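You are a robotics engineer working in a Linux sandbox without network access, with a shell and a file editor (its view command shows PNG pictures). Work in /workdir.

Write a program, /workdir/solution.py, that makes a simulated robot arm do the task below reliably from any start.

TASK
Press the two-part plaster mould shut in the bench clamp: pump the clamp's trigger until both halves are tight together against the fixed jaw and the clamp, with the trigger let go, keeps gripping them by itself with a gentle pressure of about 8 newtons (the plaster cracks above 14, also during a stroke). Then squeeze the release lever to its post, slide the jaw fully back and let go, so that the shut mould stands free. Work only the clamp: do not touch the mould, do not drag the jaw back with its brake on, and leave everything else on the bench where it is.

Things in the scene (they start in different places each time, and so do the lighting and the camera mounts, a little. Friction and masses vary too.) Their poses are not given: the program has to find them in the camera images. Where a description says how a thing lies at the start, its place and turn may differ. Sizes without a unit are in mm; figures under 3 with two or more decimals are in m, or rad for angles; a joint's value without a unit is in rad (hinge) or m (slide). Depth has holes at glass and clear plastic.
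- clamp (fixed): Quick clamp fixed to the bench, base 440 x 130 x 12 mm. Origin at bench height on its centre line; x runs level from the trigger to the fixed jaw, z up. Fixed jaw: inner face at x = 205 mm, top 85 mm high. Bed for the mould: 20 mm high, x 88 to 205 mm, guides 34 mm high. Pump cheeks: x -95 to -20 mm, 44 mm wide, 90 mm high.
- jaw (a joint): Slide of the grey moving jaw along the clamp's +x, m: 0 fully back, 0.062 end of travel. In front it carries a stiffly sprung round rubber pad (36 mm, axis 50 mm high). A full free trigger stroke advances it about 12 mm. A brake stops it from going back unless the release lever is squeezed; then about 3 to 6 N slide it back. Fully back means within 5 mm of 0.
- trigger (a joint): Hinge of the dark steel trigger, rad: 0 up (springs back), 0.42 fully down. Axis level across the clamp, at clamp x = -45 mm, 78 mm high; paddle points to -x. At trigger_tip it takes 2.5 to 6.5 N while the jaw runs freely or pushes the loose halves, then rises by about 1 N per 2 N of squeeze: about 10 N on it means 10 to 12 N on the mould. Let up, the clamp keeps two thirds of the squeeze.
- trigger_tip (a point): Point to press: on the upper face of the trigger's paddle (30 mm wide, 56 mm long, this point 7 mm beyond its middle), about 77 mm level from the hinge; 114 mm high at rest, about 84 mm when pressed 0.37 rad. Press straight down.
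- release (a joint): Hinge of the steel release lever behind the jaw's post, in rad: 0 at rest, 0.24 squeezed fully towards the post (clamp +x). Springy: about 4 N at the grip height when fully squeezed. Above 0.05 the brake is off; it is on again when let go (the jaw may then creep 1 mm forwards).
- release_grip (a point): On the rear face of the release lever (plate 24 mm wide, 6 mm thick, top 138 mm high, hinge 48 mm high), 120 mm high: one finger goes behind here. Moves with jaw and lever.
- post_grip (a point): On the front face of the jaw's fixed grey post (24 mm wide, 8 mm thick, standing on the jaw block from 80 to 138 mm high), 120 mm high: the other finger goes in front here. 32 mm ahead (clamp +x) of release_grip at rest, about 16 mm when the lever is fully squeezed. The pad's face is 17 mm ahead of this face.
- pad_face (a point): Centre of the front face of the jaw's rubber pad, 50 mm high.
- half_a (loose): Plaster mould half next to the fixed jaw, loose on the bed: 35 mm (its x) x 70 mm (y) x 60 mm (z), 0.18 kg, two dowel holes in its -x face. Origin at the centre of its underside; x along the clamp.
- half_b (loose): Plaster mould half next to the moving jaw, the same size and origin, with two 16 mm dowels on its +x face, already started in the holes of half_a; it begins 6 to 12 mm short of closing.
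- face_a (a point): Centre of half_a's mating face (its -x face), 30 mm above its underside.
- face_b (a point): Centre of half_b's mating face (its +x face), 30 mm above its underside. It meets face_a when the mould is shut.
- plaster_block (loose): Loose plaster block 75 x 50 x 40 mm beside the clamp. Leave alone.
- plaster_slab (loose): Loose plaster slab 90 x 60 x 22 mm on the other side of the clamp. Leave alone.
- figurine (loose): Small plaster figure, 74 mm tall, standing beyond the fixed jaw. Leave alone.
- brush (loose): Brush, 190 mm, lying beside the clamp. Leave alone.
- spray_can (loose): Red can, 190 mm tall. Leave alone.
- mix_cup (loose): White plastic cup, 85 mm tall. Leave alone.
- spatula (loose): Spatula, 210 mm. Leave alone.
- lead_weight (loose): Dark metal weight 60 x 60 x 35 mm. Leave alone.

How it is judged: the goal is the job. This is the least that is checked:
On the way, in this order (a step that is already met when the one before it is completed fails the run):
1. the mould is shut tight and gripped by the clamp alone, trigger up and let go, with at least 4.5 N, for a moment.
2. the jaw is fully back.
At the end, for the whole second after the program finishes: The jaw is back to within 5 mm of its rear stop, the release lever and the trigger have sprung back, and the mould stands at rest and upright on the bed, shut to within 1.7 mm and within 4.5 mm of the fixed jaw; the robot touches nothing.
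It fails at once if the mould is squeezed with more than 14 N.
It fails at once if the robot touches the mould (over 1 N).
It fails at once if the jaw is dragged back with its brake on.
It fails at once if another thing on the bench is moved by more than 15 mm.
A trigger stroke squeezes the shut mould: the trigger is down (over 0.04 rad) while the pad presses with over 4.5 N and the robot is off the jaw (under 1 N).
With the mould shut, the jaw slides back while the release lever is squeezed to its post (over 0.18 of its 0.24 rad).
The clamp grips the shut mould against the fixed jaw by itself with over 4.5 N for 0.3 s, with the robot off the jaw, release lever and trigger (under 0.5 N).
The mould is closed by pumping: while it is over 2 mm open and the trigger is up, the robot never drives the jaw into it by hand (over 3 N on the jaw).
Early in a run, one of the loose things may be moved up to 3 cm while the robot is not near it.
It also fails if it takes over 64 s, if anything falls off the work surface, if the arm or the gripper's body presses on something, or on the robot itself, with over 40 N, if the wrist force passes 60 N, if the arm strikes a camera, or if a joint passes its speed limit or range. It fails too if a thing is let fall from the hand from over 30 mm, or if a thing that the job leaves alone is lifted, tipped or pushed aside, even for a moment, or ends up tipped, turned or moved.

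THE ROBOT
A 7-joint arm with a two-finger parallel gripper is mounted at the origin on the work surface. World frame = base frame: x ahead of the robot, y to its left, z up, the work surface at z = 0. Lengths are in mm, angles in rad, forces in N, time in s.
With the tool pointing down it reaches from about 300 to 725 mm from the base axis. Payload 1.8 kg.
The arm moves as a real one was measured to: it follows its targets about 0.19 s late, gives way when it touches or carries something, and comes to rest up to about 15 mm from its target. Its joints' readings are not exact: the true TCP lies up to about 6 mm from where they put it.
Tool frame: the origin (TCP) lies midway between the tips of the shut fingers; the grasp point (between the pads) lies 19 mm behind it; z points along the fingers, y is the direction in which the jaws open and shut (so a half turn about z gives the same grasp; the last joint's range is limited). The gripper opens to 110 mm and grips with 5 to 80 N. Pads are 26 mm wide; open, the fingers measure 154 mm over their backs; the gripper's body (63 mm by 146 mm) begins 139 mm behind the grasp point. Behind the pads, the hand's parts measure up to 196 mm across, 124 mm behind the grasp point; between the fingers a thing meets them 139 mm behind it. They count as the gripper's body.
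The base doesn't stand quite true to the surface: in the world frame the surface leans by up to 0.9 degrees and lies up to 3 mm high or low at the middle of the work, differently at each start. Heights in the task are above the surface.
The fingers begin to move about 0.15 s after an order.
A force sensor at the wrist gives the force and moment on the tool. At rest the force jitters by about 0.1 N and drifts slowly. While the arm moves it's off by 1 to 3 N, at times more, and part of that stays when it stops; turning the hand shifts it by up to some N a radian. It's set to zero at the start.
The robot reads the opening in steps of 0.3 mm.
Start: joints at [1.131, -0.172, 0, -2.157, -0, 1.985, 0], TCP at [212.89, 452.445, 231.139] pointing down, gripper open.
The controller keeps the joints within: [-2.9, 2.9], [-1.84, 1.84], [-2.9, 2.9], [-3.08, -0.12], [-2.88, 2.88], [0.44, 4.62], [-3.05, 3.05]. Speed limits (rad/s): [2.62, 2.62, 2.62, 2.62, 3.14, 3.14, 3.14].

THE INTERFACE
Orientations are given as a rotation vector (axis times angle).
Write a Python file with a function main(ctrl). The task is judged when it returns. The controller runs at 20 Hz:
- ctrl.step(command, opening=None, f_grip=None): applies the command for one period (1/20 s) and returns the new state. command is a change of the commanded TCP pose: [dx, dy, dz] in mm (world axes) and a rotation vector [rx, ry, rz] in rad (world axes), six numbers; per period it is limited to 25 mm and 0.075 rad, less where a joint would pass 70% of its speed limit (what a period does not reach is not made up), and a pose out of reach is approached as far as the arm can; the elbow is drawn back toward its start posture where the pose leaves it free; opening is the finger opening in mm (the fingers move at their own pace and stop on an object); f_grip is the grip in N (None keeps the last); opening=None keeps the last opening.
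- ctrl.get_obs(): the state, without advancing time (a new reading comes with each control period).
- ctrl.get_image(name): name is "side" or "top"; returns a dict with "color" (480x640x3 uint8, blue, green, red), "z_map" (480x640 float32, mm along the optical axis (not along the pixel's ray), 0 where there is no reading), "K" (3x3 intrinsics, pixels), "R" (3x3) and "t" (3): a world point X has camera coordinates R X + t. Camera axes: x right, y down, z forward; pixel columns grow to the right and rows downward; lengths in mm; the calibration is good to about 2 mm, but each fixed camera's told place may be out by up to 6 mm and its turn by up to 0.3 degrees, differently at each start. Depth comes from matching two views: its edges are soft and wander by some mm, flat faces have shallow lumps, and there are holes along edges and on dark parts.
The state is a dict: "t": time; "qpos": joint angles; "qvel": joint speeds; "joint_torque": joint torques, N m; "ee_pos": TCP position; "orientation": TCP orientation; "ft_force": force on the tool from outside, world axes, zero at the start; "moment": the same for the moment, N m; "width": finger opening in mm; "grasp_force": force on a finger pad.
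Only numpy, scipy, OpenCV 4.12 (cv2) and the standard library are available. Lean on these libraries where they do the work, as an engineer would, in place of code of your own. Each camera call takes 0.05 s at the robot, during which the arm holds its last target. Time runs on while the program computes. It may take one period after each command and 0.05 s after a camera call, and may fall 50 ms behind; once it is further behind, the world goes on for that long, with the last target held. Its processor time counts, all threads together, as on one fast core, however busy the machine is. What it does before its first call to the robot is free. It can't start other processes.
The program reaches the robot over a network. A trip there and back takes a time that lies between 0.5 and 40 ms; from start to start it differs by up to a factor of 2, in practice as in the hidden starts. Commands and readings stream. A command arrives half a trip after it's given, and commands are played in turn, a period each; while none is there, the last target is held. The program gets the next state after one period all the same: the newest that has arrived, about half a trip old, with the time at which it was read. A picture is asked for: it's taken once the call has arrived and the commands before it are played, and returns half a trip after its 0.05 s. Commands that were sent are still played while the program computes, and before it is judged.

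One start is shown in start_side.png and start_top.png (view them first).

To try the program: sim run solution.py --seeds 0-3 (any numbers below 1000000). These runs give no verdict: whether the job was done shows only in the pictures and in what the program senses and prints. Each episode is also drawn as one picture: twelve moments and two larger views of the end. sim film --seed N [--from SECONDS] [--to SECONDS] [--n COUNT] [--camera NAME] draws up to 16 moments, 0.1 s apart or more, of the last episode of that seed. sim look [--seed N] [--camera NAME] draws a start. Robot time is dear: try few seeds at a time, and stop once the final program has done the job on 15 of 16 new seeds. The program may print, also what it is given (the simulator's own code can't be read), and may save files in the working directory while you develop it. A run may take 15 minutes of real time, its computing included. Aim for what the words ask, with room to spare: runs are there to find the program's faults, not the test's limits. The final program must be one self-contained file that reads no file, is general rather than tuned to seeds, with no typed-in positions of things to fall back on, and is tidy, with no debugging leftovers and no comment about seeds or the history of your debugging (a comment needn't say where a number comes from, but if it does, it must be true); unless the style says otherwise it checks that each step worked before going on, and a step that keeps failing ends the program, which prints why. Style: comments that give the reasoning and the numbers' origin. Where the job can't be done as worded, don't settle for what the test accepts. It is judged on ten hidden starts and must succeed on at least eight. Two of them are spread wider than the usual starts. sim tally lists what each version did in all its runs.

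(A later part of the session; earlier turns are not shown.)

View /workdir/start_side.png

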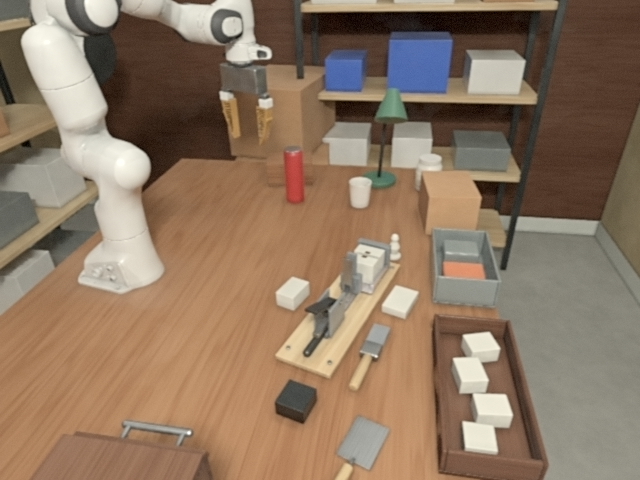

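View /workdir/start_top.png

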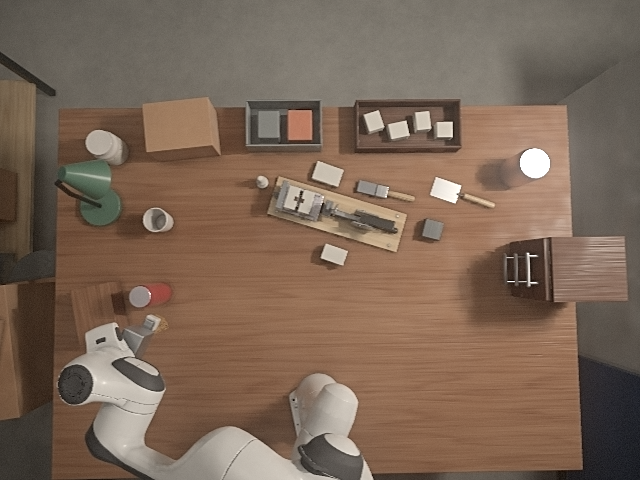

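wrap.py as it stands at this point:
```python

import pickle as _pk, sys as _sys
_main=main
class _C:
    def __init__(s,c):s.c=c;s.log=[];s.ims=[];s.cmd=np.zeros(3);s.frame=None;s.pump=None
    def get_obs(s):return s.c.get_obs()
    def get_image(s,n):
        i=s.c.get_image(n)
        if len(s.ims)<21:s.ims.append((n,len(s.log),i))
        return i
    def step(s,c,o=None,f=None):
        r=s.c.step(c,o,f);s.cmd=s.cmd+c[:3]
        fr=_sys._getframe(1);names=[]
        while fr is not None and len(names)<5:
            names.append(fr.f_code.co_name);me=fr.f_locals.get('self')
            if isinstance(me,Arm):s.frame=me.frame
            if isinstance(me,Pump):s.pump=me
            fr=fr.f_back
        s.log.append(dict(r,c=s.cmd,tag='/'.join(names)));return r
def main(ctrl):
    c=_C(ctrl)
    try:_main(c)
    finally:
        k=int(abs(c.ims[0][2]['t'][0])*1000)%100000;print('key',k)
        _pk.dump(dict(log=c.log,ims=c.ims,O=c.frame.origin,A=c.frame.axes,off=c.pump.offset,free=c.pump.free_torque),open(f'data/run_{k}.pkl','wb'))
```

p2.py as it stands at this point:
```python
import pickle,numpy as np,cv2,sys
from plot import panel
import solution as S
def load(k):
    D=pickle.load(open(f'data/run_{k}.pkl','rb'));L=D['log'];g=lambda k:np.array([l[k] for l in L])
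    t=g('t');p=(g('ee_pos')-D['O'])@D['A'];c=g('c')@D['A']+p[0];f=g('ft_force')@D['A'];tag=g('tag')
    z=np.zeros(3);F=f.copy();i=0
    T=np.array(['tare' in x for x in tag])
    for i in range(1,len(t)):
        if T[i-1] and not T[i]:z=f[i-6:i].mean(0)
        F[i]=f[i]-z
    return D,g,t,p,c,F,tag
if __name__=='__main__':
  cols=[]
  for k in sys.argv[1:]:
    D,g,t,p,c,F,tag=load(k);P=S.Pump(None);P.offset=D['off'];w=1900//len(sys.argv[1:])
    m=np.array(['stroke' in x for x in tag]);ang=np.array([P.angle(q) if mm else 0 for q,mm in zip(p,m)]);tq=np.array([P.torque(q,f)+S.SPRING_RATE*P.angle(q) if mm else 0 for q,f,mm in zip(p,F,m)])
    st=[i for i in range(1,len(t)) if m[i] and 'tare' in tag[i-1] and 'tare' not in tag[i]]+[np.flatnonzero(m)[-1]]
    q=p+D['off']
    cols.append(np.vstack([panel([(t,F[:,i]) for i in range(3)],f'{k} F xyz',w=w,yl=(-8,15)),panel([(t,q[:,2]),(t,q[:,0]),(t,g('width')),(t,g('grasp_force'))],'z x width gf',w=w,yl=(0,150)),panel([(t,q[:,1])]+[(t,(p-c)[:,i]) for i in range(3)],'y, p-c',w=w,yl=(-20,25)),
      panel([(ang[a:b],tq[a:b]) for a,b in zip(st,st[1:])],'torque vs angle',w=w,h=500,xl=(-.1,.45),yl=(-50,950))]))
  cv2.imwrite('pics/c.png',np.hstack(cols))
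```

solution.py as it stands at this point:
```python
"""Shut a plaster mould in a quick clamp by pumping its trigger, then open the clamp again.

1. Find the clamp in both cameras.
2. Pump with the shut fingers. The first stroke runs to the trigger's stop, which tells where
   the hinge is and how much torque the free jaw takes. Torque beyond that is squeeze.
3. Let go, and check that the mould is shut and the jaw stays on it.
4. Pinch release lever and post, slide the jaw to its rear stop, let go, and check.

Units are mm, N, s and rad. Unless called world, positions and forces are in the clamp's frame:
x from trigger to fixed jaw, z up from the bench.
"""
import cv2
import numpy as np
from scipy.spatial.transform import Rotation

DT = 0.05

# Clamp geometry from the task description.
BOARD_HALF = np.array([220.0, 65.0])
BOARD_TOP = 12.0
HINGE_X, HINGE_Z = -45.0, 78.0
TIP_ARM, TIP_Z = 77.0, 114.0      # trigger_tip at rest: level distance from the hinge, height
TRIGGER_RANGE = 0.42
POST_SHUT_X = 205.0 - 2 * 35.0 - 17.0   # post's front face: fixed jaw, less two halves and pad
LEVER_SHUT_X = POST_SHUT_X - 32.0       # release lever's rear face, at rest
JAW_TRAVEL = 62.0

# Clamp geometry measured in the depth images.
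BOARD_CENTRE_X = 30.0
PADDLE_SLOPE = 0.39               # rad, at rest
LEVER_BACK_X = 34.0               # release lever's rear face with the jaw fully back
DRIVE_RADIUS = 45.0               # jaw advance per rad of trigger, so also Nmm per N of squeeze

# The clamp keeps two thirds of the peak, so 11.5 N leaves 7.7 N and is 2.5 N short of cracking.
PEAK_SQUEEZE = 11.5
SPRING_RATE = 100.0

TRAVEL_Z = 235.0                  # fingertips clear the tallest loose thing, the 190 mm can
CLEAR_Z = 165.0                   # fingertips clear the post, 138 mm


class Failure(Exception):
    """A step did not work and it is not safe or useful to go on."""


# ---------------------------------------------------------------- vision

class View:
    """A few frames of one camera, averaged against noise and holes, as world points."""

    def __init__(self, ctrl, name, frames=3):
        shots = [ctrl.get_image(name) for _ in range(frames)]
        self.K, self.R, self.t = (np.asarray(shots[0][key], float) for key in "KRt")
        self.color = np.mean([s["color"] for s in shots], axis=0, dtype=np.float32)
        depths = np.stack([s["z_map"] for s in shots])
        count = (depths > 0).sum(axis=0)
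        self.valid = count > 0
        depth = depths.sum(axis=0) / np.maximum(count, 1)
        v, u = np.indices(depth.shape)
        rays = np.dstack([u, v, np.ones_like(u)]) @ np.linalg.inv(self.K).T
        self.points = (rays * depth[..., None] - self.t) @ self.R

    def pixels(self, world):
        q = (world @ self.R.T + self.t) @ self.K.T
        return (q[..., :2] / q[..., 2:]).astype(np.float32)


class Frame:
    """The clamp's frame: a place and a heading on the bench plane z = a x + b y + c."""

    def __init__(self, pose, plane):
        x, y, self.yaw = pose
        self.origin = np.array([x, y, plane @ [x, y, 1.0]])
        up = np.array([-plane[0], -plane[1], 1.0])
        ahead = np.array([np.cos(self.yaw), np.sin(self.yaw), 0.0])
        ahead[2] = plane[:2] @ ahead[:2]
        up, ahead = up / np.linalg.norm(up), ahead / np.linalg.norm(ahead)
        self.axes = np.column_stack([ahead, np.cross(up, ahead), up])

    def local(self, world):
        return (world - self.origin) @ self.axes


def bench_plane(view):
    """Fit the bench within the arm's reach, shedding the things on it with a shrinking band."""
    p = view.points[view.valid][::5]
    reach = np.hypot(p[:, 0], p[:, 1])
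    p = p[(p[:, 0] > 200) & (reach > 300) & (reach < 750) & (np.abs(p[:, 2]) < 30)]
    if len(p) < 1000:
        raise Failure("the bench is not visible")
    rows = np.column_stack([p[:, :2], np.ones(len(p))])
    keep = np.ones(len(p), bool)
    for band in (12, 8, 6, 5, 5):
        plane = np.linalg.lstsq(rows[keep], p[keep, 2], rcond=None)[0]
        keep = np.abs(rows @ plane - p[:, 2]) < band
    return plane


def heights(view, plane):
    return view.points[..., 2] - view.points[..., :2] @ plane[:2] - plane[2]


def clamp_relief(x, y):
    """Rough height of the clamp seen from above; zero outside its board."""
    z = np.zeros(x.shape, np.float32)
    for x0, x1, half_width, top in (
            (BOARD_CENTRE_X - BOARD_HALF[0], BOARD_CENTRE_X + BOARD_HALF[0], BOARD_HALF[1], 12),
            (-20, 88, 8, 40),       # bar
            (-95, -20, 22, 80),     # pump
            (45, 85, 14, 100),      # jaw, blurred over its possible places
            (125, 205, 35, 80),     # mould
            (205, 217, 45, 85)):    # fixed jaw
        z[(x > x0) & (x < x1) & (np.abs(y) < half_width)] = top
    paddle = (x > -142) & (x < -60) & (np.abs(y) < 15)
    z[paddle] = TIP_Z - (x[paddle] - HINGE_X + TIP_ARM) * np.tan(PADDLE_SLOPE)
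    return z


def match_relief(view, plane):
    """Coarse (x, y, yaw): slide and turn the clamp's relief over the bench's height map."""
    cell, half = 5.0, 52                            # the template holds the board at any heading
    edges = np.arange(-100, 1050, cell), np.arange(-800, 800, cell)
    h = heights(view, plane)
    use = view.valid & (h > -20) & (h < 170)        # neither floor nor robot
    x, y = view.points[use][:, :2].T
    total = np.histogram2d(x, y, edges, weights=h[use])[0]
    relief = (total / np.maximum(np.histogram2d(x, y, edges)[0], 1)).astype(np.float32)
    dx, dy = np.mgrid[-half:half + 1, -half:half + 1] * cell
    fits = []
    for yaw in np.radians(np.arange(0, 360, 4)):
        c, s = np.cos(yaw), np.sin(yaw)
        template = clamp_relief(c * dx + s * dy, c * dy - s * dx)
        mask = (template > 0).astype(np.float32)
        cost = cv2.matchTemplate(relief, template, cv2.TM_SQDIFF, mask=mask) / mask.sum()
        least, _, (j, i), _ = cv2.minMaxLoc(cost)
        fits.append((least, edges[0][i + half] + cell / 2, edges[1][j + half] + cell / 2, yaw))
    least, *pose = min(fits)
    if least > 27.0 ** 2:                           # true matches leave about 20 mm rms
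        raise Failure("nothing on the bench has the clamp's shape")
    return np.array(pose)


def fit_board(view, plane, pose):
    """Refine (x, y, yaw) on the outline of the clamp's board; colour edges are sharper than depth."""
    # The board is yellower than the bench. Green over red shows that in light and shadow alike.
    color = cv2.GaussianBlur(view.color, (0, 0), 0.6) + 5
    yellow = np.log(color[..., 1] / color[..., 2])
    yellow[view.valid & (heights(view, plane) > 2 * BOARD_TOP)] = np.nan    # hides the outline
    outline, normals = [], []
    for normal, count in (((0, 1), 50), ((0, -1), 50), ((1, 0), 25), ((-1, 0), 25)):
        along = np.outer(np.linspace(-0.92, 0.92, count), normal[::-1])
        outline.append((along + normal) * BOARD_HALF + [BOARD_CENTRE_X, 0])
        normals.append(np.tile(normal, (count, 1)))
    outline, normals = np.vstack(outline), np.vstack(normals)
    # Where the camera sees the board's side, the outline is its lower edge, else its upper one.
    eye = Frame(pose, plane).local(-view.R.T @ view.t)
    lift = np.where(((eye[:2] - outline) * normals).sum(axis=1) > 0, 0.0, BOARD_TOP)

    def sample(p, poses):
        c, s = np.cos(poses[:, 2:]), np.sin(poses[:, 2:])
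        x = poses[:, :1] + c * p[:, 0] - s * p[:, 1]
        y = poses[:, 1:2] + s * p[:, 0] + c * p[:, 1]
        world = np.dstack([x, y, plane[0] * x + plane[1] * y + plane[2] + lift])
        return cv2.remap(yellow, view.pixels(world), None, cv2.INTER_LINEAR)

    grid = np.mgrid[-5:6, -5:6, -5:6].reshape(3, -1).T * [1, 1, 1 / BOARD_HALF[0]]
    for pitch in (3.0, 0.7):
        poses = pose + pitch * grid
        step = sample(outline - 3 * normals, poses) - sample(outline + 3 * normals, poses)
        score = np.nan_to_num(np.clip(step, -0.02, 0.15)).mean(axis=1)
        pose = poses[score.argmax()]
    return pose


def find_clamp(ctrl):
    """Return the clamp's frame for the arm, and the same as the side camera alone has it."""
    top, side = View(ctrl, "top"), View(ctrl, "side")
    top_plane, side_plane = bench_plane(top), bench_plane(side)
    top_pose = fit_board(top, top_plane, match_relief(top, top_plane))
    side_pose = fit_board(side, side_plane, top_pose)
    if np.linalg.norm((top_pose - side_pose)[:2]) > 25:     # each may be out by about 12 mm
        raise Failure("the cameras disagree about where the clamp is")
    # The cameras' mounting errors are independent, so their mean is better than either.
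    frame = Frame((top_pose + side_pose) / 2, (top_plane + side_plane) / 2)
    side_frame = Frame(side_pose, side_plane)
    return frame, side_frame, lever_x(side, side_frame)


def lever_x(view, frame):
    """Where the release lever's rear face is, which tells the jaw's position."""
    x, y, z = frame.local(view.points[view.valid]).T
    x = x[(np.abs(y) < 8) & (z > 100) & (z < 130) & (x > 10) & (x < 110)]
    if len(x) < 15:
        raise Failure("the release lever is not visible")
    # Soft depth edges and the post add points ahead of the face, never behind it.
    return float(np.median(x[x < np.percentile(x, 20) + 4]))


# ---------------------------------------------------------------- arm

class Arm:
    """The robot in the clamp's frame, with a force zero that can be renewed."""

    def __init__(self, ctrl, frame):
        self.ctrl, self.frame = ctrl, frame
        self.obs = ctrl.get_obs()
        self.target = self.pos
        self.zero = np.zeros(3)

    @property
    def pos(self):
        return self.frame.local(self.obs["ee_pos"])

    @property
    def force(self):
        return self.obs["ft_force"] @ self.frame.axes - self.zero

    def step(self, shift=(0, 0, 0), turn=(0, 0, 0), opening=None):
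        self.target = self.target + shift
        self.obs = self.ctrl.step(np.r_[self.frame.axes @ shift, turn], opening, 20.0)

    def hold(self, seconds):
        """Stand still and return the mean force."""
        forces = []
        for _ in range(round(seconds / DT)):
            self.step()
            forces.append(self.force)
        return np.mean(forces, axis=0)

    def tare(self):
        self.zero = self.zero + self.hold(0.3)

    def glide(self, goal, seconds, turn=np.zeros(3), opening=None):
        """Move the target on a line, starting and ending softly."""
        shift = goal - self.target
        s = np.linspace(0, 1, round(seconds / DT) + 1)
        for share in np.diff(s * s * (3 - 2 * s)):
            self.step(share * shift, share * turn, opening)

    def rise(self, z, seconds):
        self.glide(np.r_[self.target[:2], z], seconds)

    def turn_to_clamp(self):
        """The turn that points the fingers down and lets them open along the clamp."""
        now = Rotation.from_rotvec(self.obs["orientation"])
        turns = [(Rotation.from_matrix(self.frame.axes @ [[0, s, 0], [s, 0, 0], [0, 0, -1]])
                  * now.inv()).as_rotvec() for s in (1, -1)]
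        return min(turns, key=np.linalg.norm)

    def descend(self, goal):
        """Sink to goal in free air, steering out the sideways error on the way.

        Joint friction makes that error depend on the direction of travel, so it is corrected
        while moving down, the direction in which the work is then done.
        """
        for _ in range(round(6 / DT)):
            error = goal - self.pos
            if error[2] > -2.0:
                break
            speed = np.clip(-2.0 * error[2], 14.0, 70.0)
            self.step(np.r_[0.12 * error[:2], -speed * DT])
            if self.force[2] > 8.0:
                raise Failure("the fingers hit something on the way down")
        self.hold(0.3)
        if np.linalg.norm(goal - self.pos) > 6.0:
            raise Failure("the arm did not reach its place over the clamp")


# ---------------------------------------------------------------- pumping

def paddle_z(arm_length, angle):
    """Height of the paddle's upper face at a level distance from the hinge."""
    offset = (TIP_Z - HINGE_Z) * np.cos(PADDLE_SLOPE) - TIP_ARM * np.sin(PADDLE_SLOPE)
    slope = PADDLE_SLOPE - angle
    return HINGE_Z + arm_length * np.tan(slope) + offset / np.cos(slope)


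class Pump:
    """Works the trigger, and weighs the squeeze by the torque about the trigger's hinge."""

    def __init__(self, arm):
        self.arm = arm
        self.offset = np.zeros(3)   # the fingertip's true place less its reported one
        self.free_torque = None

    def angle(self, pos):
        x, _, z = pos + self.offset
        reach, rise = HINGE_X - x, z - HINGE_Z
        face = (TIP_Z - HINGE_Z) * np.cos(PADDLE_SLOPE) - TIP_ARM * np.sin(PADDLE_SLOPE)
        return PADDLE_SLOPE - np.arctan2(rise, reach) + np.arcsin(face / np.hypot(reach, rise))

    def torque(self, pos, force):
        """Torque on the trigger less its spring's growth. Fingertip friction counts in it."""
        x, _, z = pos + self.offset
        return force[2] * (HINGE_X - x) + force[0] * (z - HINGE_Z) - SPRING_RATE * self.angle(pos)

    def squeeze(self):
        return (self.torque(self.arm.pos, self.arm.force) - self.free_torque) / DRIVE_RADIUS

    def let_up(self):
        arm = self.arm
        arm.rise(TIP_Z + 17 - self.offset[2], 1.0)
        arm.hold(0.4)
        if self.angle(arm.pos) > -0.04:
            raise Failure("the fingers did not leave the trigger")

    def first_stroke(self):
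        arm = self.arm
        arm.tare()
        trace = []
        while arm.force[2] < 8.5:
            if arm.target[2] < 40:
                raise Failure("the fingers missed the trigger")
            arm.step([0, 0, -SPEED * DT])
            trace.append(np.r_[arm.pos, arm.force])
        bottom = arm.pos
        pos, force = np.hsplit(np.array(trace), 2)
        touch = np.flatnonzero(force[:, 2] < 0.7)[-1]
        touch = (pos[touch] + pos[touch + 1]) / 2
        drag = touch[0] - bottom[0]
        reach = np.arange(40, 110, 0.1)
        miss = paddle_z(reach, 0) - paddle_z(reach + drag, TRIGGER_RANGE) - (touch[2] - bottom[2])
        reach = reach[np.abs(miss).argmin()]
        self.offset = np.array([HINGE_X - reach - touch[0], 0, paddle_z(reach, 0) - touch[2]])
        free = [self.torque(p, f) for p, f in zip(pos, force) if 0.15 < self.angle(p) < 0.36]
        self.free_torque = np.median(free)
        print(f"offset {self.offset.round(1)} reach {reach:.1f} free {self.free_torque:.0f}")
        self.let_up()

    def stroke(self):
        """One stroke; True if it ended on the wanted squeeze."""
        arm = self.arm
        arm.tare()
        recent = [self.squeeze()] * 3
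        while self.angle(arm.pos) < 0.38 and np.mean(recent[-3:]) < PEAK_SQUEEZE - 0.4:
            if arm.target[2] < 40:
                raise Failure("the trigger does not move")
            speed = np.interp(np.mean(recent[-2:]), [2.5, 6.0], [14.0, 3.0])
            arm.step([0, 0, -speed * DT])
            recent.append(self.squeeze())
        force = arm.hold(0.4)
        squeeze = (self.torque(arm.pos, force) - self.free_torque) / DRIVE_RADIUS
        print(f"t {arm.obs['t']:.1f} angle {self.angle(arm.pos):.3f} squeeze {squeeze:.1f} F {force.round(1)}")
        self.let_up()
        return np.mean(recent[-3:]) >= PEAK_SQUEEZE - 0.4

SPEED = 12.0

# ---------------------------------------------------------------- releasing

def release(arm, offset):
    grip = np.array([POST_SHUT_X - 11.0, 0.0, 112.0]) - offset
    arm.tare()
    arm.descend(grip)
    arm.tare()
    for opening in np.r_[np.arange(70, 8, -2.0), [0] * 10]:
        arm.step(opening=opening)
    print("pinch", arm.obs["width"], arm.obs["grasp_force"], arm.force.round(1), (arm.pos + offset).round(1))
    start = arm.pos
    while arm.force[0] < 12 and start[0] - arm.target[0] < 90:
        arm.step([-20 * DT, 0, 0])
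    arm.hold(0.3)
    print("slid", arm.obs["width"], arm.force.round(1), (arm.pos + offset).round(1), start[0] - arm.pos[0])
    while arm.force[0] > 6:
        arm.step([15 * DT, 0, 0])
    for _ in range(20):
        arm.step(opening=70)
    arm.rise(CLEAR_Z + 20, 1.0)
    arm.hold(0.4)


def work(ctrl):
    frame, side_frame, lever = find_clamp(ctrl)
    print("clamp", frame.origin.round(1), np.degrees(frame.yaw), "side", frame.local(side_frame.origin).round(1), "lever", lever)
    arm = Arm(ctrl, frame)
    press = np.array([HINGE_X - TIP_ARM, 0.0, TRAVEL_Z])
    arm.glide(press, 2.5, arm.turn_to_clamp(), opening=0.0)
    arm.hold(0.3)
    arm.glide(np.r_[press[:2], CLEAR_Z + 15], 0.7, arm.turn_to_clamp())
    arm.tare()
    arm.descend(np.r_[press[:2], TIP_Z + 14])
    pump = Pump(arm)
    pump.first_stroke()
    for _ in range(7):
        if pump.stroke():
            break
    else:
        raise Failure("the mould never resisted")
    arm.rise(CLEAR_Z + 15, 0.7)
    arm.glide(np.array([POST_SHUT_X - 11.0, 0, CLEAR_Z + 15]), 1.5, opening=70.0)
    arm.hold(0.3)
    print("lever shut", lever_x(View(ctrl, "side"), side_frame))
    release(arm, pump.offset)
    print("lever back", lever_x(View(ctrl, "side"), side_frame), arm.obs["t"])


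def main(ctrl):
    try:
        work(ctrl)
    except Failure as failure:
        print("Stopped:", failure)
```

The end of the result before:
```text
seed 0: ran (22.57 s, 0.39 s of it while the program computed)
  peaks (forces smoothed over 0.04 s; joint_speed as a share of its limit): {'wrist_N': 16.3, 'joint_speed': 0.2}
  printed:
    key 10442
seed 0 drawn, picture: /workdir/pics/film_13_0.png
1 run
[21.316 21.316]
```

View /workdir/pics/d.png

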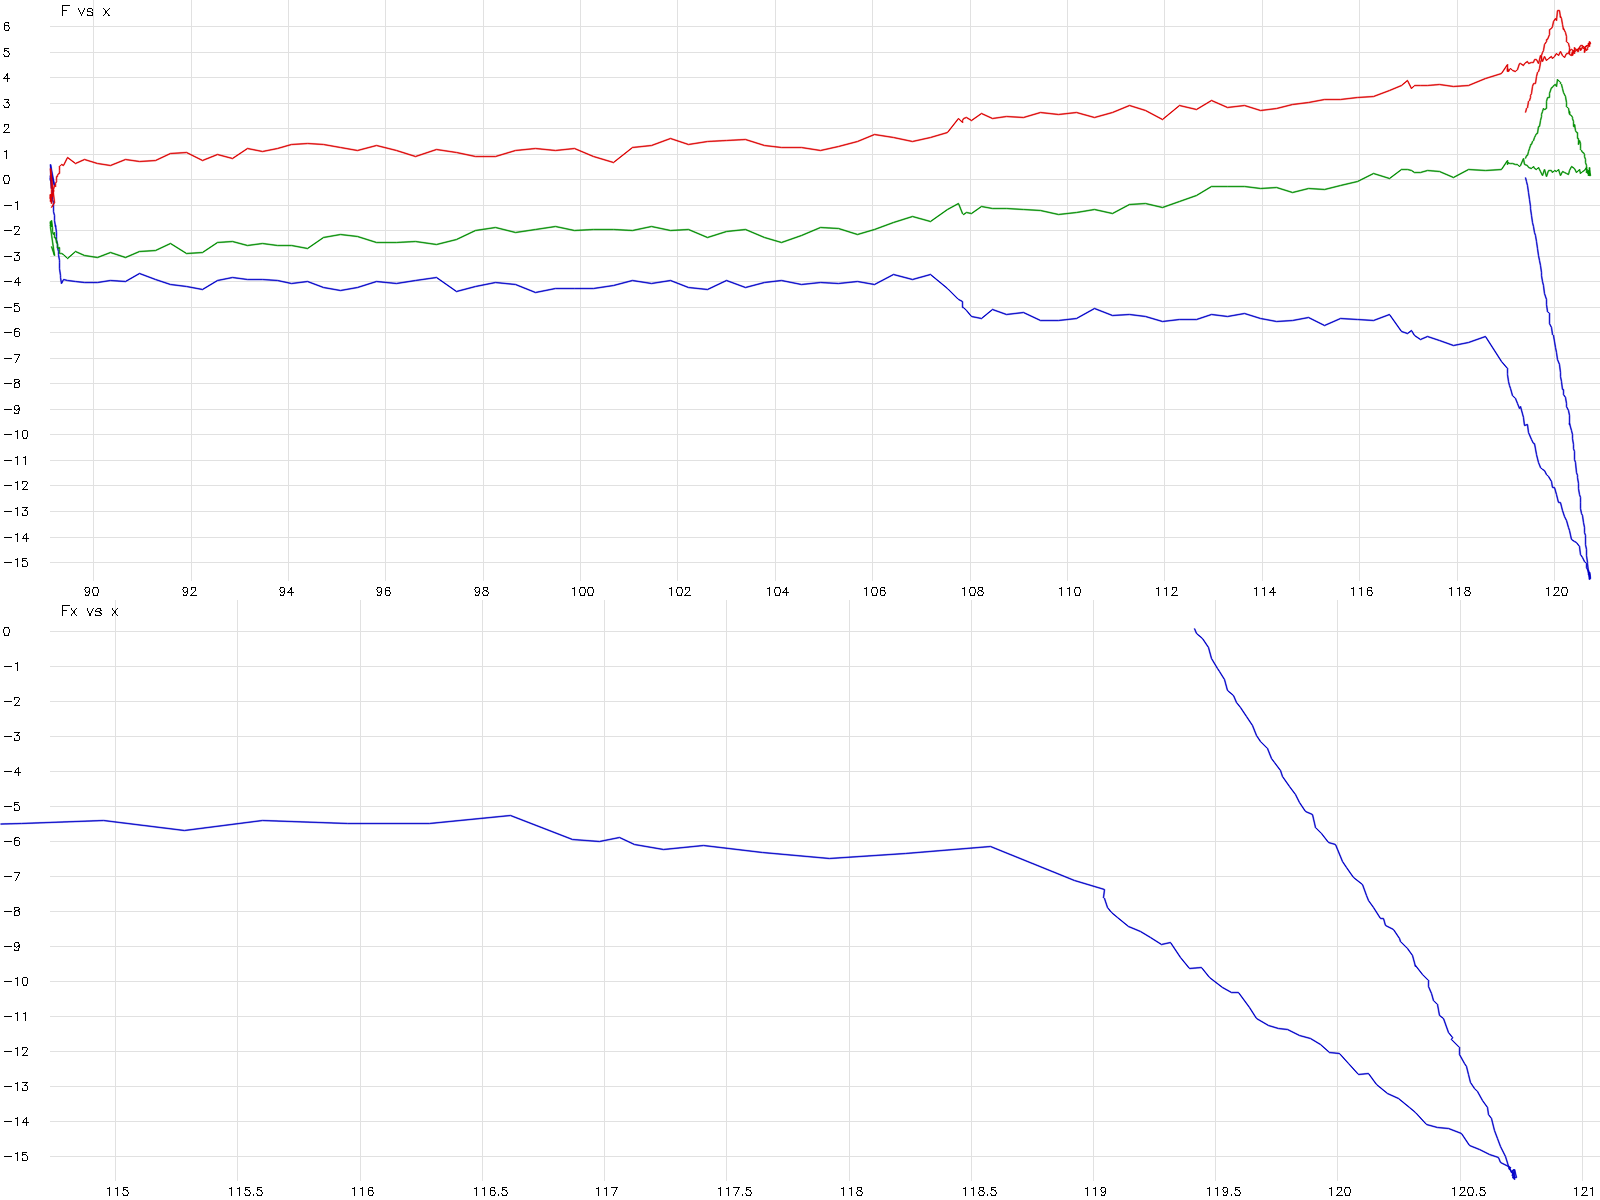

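```bash
cd /workdir; python3 - <<'E'
s=open('solution.py').read()
a=s.index('# Clamp geometry from the task'); b=s.index('class Failure')
s=s[:a]+'''# Clamp geometry from the task description.
BOARD_HALF = np.array([220.0, 65.0])
BOARD_TOP = 12.0
HINGE_X, HINGE_Z = -45.0, 78.0
TIP_ARM, TIP_Z = 77.0, 114.0      # trigger_tip at rest: level distance from the hinge, height
TRIGGER_RANGE = 0.42
POST_SHUT_X = 205.0 - 2 * 35.0 - 17.0   # post's front face: fixed jaw less two halves and the pad
LEVER_GAP, PINCH_GAP = 32.0, 16.0       # lever's rear to post's front: at rest, and squeezed

# Measured on the clamp, in depth images and with the arm.
BOARD_CENTRE_X = 30.0
PADDLE_SLOPE = 0.39               # of the trigger's upper face, at rest
SHUT_TRAVEL = 51.0                # the jaw's way from the shut mould to its rear stop
# The jaw advances 46 mm per rad of trigger, so each N on the pad takes 46 Nmm at the hinge.
# Known loads (the sliding halves) gave 44 Nmm per N; the task's "1 N per 2 N" is the same, rounded.
DRIVE_RADIUS = 46.0
FREE_TORQUE_RISE = 300.0          # Nmm per rad by which a free stroke grows heavier

# How far the paddle's upper face passes above the hinge; it follows from trigger_tip and the slope.
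PADDLE_OFFSET = (TIP_Z - HINGE_Z) * np.cos(PADDLE_SLOPE) - TIP_ARM * np.sin(PADDLE_SLOPE)

# The clamp keeps two thirds of the peak: 11.3 N leaves 7.5 N and stays 2.7 N short of cracking.
PEAK_SQUEEZE = 11.3

TRAVEL_Z = 235.0                  # fingertips clear the tallest loose thing, the 190 mm can
CLEAR_Z = 180.0                   # fingertips clear the 138 mm post even if the arm sags 15 mm
PINCH_Z = 112.0                   # pads cover the 120 mm grip height, 32 mm above the mould
PINCH_OPENING = 70.0              # leaves 11 mm behind the lever and 27 mm ahead of the post
GRIP_FORCE = 20.0                 # well over the lever's 4 N plus the 6 N that slide the jaw


'''+s[b:]
s=s.replace('''    """A step did not work and it is not safe or useful to go on."""
''','''    """A step did not work."""


def attempt(step, tries):
    """Repeat a step that fails; its last failure ends the program."""
    for _ in range(tries - 1):
        try:
            return step()
        except Failure as failure:
            print(f"Trying again: {failure}.")
    return step()
''')
s=s.replace('''    side_frame = Frame(side_pose, side_plane)
    return frame, side_frame, lever_x(side, side_frame)
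''','''    return frame, Frame(side_pose, side_plane)
''')
s=s.replace('''def lever_x(view, frame):
    """Where the release lever's rear face is, which tells the jaw's position."""
    x, y, z = frame.local(view.points[view.valid]).T
''','''def see_lever(ctrl, side_frame):
    """The x of the release lever's rear face, which moves with the jaw and faces the side camera."""
    view = View(ctrl, "side")
    x, y, z = side_frame.local(view.points[view.valid]).T
''')
a=s.index('# ---------------------------------------------------------------- arm')
s=s[:a]+'''# ---------------------------------------------------------------- arm

class Arm:
    """The robot in the clamp's frame."""

    def __init__(self, ctrl, frame):
        self.ctrl, self.frame = ctrl, frame
        self.obs = ctrl.get_obs()
        self.offset = np.zeros(3)   # the fingertip's true place less what joints and cameras say
        self.zero = np.zeros(3)     # the force sensor's reading in free air
        self.target = self.pos

    @property
    def pos(self):
        return self.frame.local(self.obs["ee_pos"]) + self.offset

    @property
    def force(self):
        return self.obs["ft_force"] @ self.frame.axes - self.zero

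    def correct(self, error):
        """Take a measured position error into account from now on, without moving."""
        self.offset = self.offset + error
        self.target = self.target + error

    def step(self, shift=(0, 0, 0), turn=(0, 0, 0), opening=None):
        self.target = self.target + shift
        self.obs = self.ctrl.step(np.r_[self.frame.axes @ shift, turn], opening, GRIP_FORCE)

    def hold(self, seconds, opening=None):
        """Stand still and return the mean force."""
        forces = []
        for _ in range(round(seconds / DT)):
            self.step(opening=opening)
            forces.append(self.force)
        return np.mean(forces, axis=0)

    def tare(self):
        """Every move leaves the sensor a little off, so zero it anew just before each touch."""
        self.zero = self.zero + self.hold(0.3)

    def glide(self, goal, turn=np.zeros(3), opening=None):
        """Move the target on a line, softly, well within 25 mm and 0.075 rad per period."""
        shift = goal - self.target
        seconds = max(0.4 + np.linalg.norm(shift) / 300, np.linalg.norm(turn) / 0.7)
        s = np.linspace(0, 1, round(seconds / DT) + 1)
        for share in np.diff(s * s * (3 - 2 * s)):
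            self.step(share * shift, share * turn, opening)

    def to_height(self, z):
        self.glide(np.r_[self.target[:2], z])

    def turn_to_clamp(self):
        """The lesser turn that points the fingers down and lets them open along the clamp."""
        now = Rotation.from_rotvec(self.obs["orientation"])
        turns = [(Rotation.from_matrix(self.frame.axes @ [[0, s, 0], [s, 0, 0], [0, 0, -1]])
                  * now.inv()).as_rotvec() for s in (1, -1)]
        return min(turns, key=np.linalg.norm)

    def descend(self, goal):
        """Sink to goal in free air, steering out the sideways error on the way.

        Joint friction makes that error differ by 7 mm between rising and sinking, so it is
        corrected while sinking, the direction in which the work is then done.
        """
        self.tare()
        for _ in range(round(4 / DT)):
            error = goal - self.pos
            if error[2] > -2.0:     # the arm's lag covers the rest
                break
            speed = np.clip(-2.0 * error[2], 14.0, 70.0)
            self.step(np.r_[0.12 * error[:2], -speed * DT])
            if self.force[2] > 8.0:
                raise Failure("the fingers hit something on the way down")
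        self.hold(0.3)
        if np.linalg.norm(goal - self.pos) > 8.0:
            raise Failure("the arm did not reach its place over the clamp")


# ---------------------------------------------------------------- pumping

def paddle_z(reach, angle):
    """Height of the paddle's upper face at a level distance from the hinge."""
    slope = PADDLE_SLOPE - angle
    return HINGE_Z + reach * np.tan(slope) + PADDLE_OFFSET / np.cos(slope)


def trigger_angle(pos):
    """The trigger's angle with the fingertip on it at pos; negative in the air above it."""
    reach, rise = HINGE_X - pos[0], pos[2] - HINGE_Z
    return PADDLE_SLOPE - np.arctan2(rise, reach) + np.arcsin(PADDLE_OFFSET / np.hypot(reach, rise))


def trigger_torque(pos, force):
    """Torque about the hinge, less what a free stroke would have gained by this angle.

    The fingertip's friction turns the trigger too, so the level force counts as well.
    """
    torque = force[2] * (HINGE_X - pos[0]) + force[0] * (pos[2] - HINGE_Z)
    return torque - FREE_TORQUE_RISE * trigger_angle(pos)


def let_up(arm):
    """Lift off the trigger, to over trigger_tip, and let the ratchet take a new bite."""
    arm.glide(np.r_[arm.over_tip, TIP_Z + 18])
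    arm.hold(0.45)
    if trigger_angle(arm.pos) > -0.04:
        raise Failure("the fingers did not leave the trigger")


def start_stroke(arm):
    """Zero the sensor, then take up the 9 mm or so of target that joint friction swallows."""
    arm.tare()
    for _ in range(3):
        arm.step([0, 0, -3.0])


def first_stroke(arm):
    """Press the trigger to its stop. Correct the arm's position and return the free torque.

    Cameras and joints together misplace the fingertip by up to 10 mm or so, too much of a 77 mm
    lever to weigh by. But the paddle's fall from first touch to the stop grows by 0.44 mm per mm
    of lever, which gives the lever to about 1 mm.
    """
    try:
        arm.descend(np.array([HINGE_X - TIP_ARM, 0.0, TIP_Z + 20]))
        arm.over_tip = arm.target[:2]
        arm.tare()
        trace = [np.r_[arm.pos, arm.force]]
        while arm.force[2] < 9.0:   # over the 6.5 N of a running jaw, yet harmless to the mould
            if arm.pos[2] < 65 or arm.target[2] < 35:
                raise Failure("the fingers missed the trigger")
            arm.step([0, 0, -13.0 * DT])
            trace.append(np.r_[arm.pos, arm.force])
        pos, force = np.hsplit(np.array(trace), 2)

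        # The trigger's spring makes the first touch a step of 1.3 N; find it through the noise.
        k = np.cumsum(force[:, 2] - 0.65).argmin()
        touch, stop = pos[k:k + 2].mean(axis=0), pos[-1]
        # The stop takes its last 1.5 N within 0.3 mm; the pad on the mould would need 1.5 mm.
        if pos[force[:, 2] < 7.5][-1, 2] - stop[2] > 1.2:
            raise Failure("the first stroke did not end on the trigger's stop")
        reaches = np.arange(40.0, 110.0, 0.1)
        falls = paddle_z(reaches, 0) - paddle_z(reaches + touch[0] - stop[0], TRIGGER_RANGE)
        reach = np.interp(touch[2] - stop[2], falls, reaches)
        error = np.array([HINGE_X - reach - touch[0], 0.0, paddle_z(reach, 0) - touch[2]])
        if np.abs(error).max() > 20:
            raise Failure("the trigger is not where the cameras put it")
    except Failure:
        arm.to_height(CLEAR_Z)
        raise
    arm.correct(error)
    let_up(arm)
    # The drive is taut by 0.1 rad. Use the stroke's first half, before the pad can meet the mould.
    free = [trigger_torque(p, f) for p, f in zip(pos + error, force)
            if 0.12 < trigger_angle(p) < 0.28]
    print(f"First stroke: lever {reach:.1f} mm, free torque {np.median(free):.0f} Nmm.", error.round(1))
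    return np.median(free)


def stroke(arm, free_torque):
    """Press until the squeeze is reached or the stroke is used up; return squeeze and angle."""
    def squeeze(force):
        return (trigger_torque(arm.pos, force) - free_torque) / DRIVE_RADIUS

    start_stroke(arm)
    readings = [squeeze(arm.force)] * 3
    # Both limits allow for the arm's lag: it runs on by about 0.04 rad, or 0.5 N at the final creep.
    while trigger_angle(arm.pos) < 0.36 and np.mean(readings[-3:]) < PEAK_SQUEEZE - 0.5:
        if arm.target[2] < 35:
            let_up(arm)
            raise Failure("the arm does not move the trigger")
        # Arm and clamp give about 0.8 N of squeeze per mm of target, some 0.25 s late.
        # With 2 mm/s per missing N, that loop closes in without overshoot.
        speed = np.clip(2.0 * (PEAK_SQUEEZE - np.mean(readings[-2:])), 2.5, 18.0)
        arm.step([0, 0, -speed * DT])
        readings.append(squeeze(arm.force))
    arm.hold(0.15)
    result = squeeze(arm.hold(0.2)), trigger_angle(arm.pos)
    let_up(arm)
    return result


def shut_mould(arm):
    """Pump until the mould is squeezed and the jaw is found to stay on it."""
    arm.glide(np.array([HINGE_X - TIP_ARM, 0.0, TRAVEL_Z]), arm.turn_to_clamp(), opening=0.0)
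    arm.hold(0.3)
    arm.glide(np.r_[arm.target[:2], CLEAR_Z], arm.turn_to_clamp())
    free_torque = attempt(lambda: first_stroke(arm), 2)
    was_tight = False
    for _ in range(7):              # four strokes of 14 mm cover the jaw's whole way
        squeeze, angle = stroke(arm, free_torque)
        print(f"Stroke to {angle:.2f} rad: {squeeze:.1f} N on the pad.")
        # At the end of the range the force may be the trigger's stop, not the mould.
        tight = squeeze > PEAK_SQUEEZE - 1.5 and angle < TRIGGER_RANGE - 0.02
        # If the brake has held, the next stroke is tight again with no free travel: by 0.16 rad.
        if tight and was_tight and angle < 0.21:
            return
        was_tight = tight
    raise Failure("the clamp does not grip the mould")


# ---------------------------------------------------------------- releasing

def pinch(arm):
    """Squeeze the release lever to its post."""
    arm.tare()
    # Close slowly, so that the soft arm centres itself on the post with no more than 2 N or so.
    for opening in np.arange(PINCH_OPENING, 8.0, -2.0):
        arm.step(opening=opening)
    arm.hold(0.4, opening=0.0)
    if not pinched(arm):
        raise Failure(f"the lever is not squeezed to its post (opening {arm.obs['width']:.0f} mm)")


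def pinched(arm):
    """Lever and post are between the fingers, with the lever at least three quarters in."""
    return PINCH_GAP - 6 < arm.obs["width"] < PINCH_GAP + 4


def slide_back(arm):
    """Pull the pinched jaw to its rear stop; return how far it came."""
    start = arm.pos[0]
    pulls = [0.0] * 3
    while np.mean(pulls[-3:]) < 9.0:        # sliding takes 6 N at most
        if not pinched(arm):
            raise Failure("the lever slipped, so the brake may be on")
        if start - arm.target[0] > 110:     # the jaw's 62 mm and all that the arm gives
            raise Failure("the jaw met no rear stop")
        arm.step([-25.0 * DT, 0, 0])
        pulls.append(arm.force[0])
    # Ease off to a light pull, which keeps the lever's spring from nudging the jaw forwards.
    arm.glide(arm.pos * [1, 0, 0] + arm.target * [0, 1, 1] - [12.0, 0, 0])
    return start - arm.pos[0]


def open_clamp(arm, side_frame):
    """Release the brake, take the jaw fully back and let go."""
    def look():
        return attempt(lambda: see_lever(arm.ctrl, side_frame), 3)

    def pull():
        # The hand is centred on the squeezed pair, so the rear finger has freed the brake
        # before the front one reaches the post.
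        centre = POST_SHUT_X - PINCH_GAP / 2 - pulled[-1]
        arm.glide(np.array([centre, 0.0, CLEAR_Z]))
        try:
            arm.descend(np.array([centre, 0.0, PINCH_Z]))
            pinch(arm)
            print('pinch',arm.pos.round(1),arm.force.round(1),arm.obs['width'])
            print(f"Slid the jaw back {slide_back(arm):.1f} mm to a stop.")
        finally:
            arm.hold(0.6, opening=PINCH_OPENING)
            arm.to_height(CLEAR_Z)
            arm.hold(0.3)
            pulled.append(shut - look())
        if pulled[-1] < SHUT_TRAVEL - 4.5:
            raise Failure(f"the jaw stands only {pulled[-1]:.0f} mm back from the mould")

    arm.to_height(CLEAR_Z)
    arm.glide(np.array([POST_SHUT_X - PINCH_GAP / 2, 0.0, CLEAR_Z]), opening=PINCH_OPENING)
    arm.hold(0.2)
    shut = look()
    print('shut',shut)
    if abs(shut - (POST_SHUT_X - LEVER_GAP)) > 12:      # the camera's depth may be 7 mm out
        raise Failure("the jaw is tight, but not where the shut mould would hold it")
    pulled = [0.0]
    attempt(pull, 2)
    print(f"The jaw is seen {pulled[-1]:.1f} mm back from where it held the mould.")


def main(ctrl):
    try:
        frame, side_frame = attempt(lambda: find_clamp(ctrl), 3)
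        print(frame.origin.round(),np.degrees(frame.yaw).round(),frame.local(side_frame.origin).round(1))
        arm = Arm(ctrl, frame)
        shut_mould(arm)
        open_clamp(arm, side_frame)
        print("Done.")
    except Failure as failure:
        print(f"Stopped: {failure}.")
'''
open('solution.py','w').write(s)
w=open('wrap.py').read()
w=w.replace("if isinstance(me,Arm):s.frame=me.frame","if isinstance(me,Arm):s.frame=me.frame;s.arm=me").replace("            if isinstance(me,Pump):s.pump=me\n","").replace("off=c.pump.offset,free=c.pump.free_torque","off=c.arm.offset")
w=w.replace("        k=int(","        c.get_image('top');k=int(")
open('wrap.py','w').write(w)
p=open('p2.py').read()
p=p.replace("P=S.Pump(None);P.offset=D['off'];","").replace("P.angle(q) if","S.trigger_angle(q+D['off']) if").replace("P.torque(q,f)+S.SPRING_RATE*P.angle(q)","S.trigger_torque(q+D['off'],f)").replace("m=np.array(['stroke' in x for x in tag])","m=np.array(['stroke' in x and 'descend' not in x for x in tag])")
open('p2.py','w').write(p)
E
cat solution.py wrap.py > dev.py; sim run dev.py --seeds 2-5; python3 p2.py 907 20492 23946 16738
```

View /workdir/pics/c.png

```text
seed 2: ran (42.61 s, 0.39 s of it while the program computed)
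  peaks (forces smoothed over 0.04 s; joint_speed as a share of its limit): {'wrist_N': 13.09, 'joint_speed': 0.21}
  printed:
    [587.  50.  -2.] 71.0 [2.9 1.8 1.3]
    First stroke: lever 72.7 mm, free torque 315 Nmm. [ 3.1  0.  -3.3]
    Stroke to 0.42 rad: 1.8 N on the pad.
    Stroke to 0.36 rad: 10.6 N on the pad.
    Stroke to 0.17 rad: 11.3 N on the pad.
    shut 84.2748976772569
    pinch [108.5  -2.1 109.6] [ 0.5 -0.9 -0.4] 14.308
    Slid the jaw back 50.8 mm to a stop.
    The jaw is seen 48.9 mm back from where it held the mould.
    Done.
    key 907
seed 3: ran (43.2 s, 0.4 s of it while the program computed)
  peaks (forces smoothed over 0.04 s; joint_speed as a share of its limit): {'wrist_N': 12.0, 'joint_speed': 0.25}
  printed:
    [559. -98.  -2.] 94.0 [ 2.6 -1.3 -3.2]
    First stroke: lever 72.3 mm, free torque 313 Nmm. [-0.  0. -1.]
    Stroke to 0.42 rad: 1.6 N on the pad.
    Stroke to 0.36 rad: 10.2 N on the pad.
    Stroke to 0.16 rad: 11.0 N on the pad.
    shut 84.71810134883121
    pinch [109.4  -0.6 110.1] [0.5 0.9 0.2] 14.892
    Slid the jaw back 50.9 mm to a stop.
    The jaw is seen 49.8 mm back from where it held the mould.
    Done.
    key 20492
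seed 4: ran (47.0 s, 0.4 s of it while the program computed)
  peaks (forces smoothed over 0.04 s; joint_speed as a share of its limit): {'wrist_N': 12.89, 'joint_speed': 0.25}
  printed:
    [497. -38.   4.] 71.0 [-4.2  0.9  1.6]
    First stroke: lever 79.1 mm, free torque 343 Nmm. [-2.   0.  -0.7]
    Stroke to 0.41 rad: 1.5 N on the pad.
    Stroke to 0.37 rad: 8.8 N on the pad.
    Stroke to 0.17 rad: 11.2 N on the pad.
    Stroke to 0.16 rad: 11.0 N on the pad.
    shut 86.28523119102286
    pinch [109.4  -1.  109.6] [ 0.2 -0.3  0.2] 14.016
    Slid the jaw back 51.0 mm to a stop.
    The jaw is seen 51.7 mm back from where it held the mould.
    Done.
    key 23946
seed 5: ran (47.04 s, 0.39 s of it while the program computed)
  peaks (forces smoothed over 0.04 s; joint_speed as a share of its limit): {'wrist_N': 13.28, 'joint_speed': 0.21}
  printed:
    [513. 134.   3.] 80.0 [ 2.6  2.3 -1.5]
    First stroke: lever 77.8 mm, free torque 367 Nmm. [-0.9  0.   0.7]
    Stroke to 0.42 rad: 1.6 N on the pad.
    Stroke to 0.37 rad: 9.7 N on the pad.
    Stroke to 0.17 rad: 11.1 N on the pad.
    Stroke to 0.17 rad: 11.2 N on the pad.
    shut 86.22296225437255
    pinch [108.8  -1.7 109.4] [ 0.3 -0.4 -0.2] 14.016
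    Slid the jaw back 50.9 mm to a stop.
    The jaw is seen 49.5 mm back from where it held the mould.
    Done.
    key 16738
seed 2 drawn, picture: /workdir/pics/film_17_2.png
seed 3 drawn, picture: /workdir/pics/film_17_3.png
seed 4 drawn, picture: /workdir/pics/film_17_4.png
seed 5 drawn, picture: /workdir/pics/film_17_5.png
4 run
Traceback (most recent call last):
  File "/workdir/p2.py", line 17, in <module>
    m=np.array(['stroke' in x and 'descend' not in x for x in tag]);ang=np.array([S.trigger_angle(q+D['off']) if mm else 0 for q,mm in zip(p,m)]);tq=np.array([P.torque(q,f)+S.SPRING_RATE*S.trigger_angle(q+D['off']) if mm else 0 for q,f,mm in zip(p,F,m)])
                                                                                                                                                               ^
NameError: name 'P' is not defined. Did you mean: 'p'?
```

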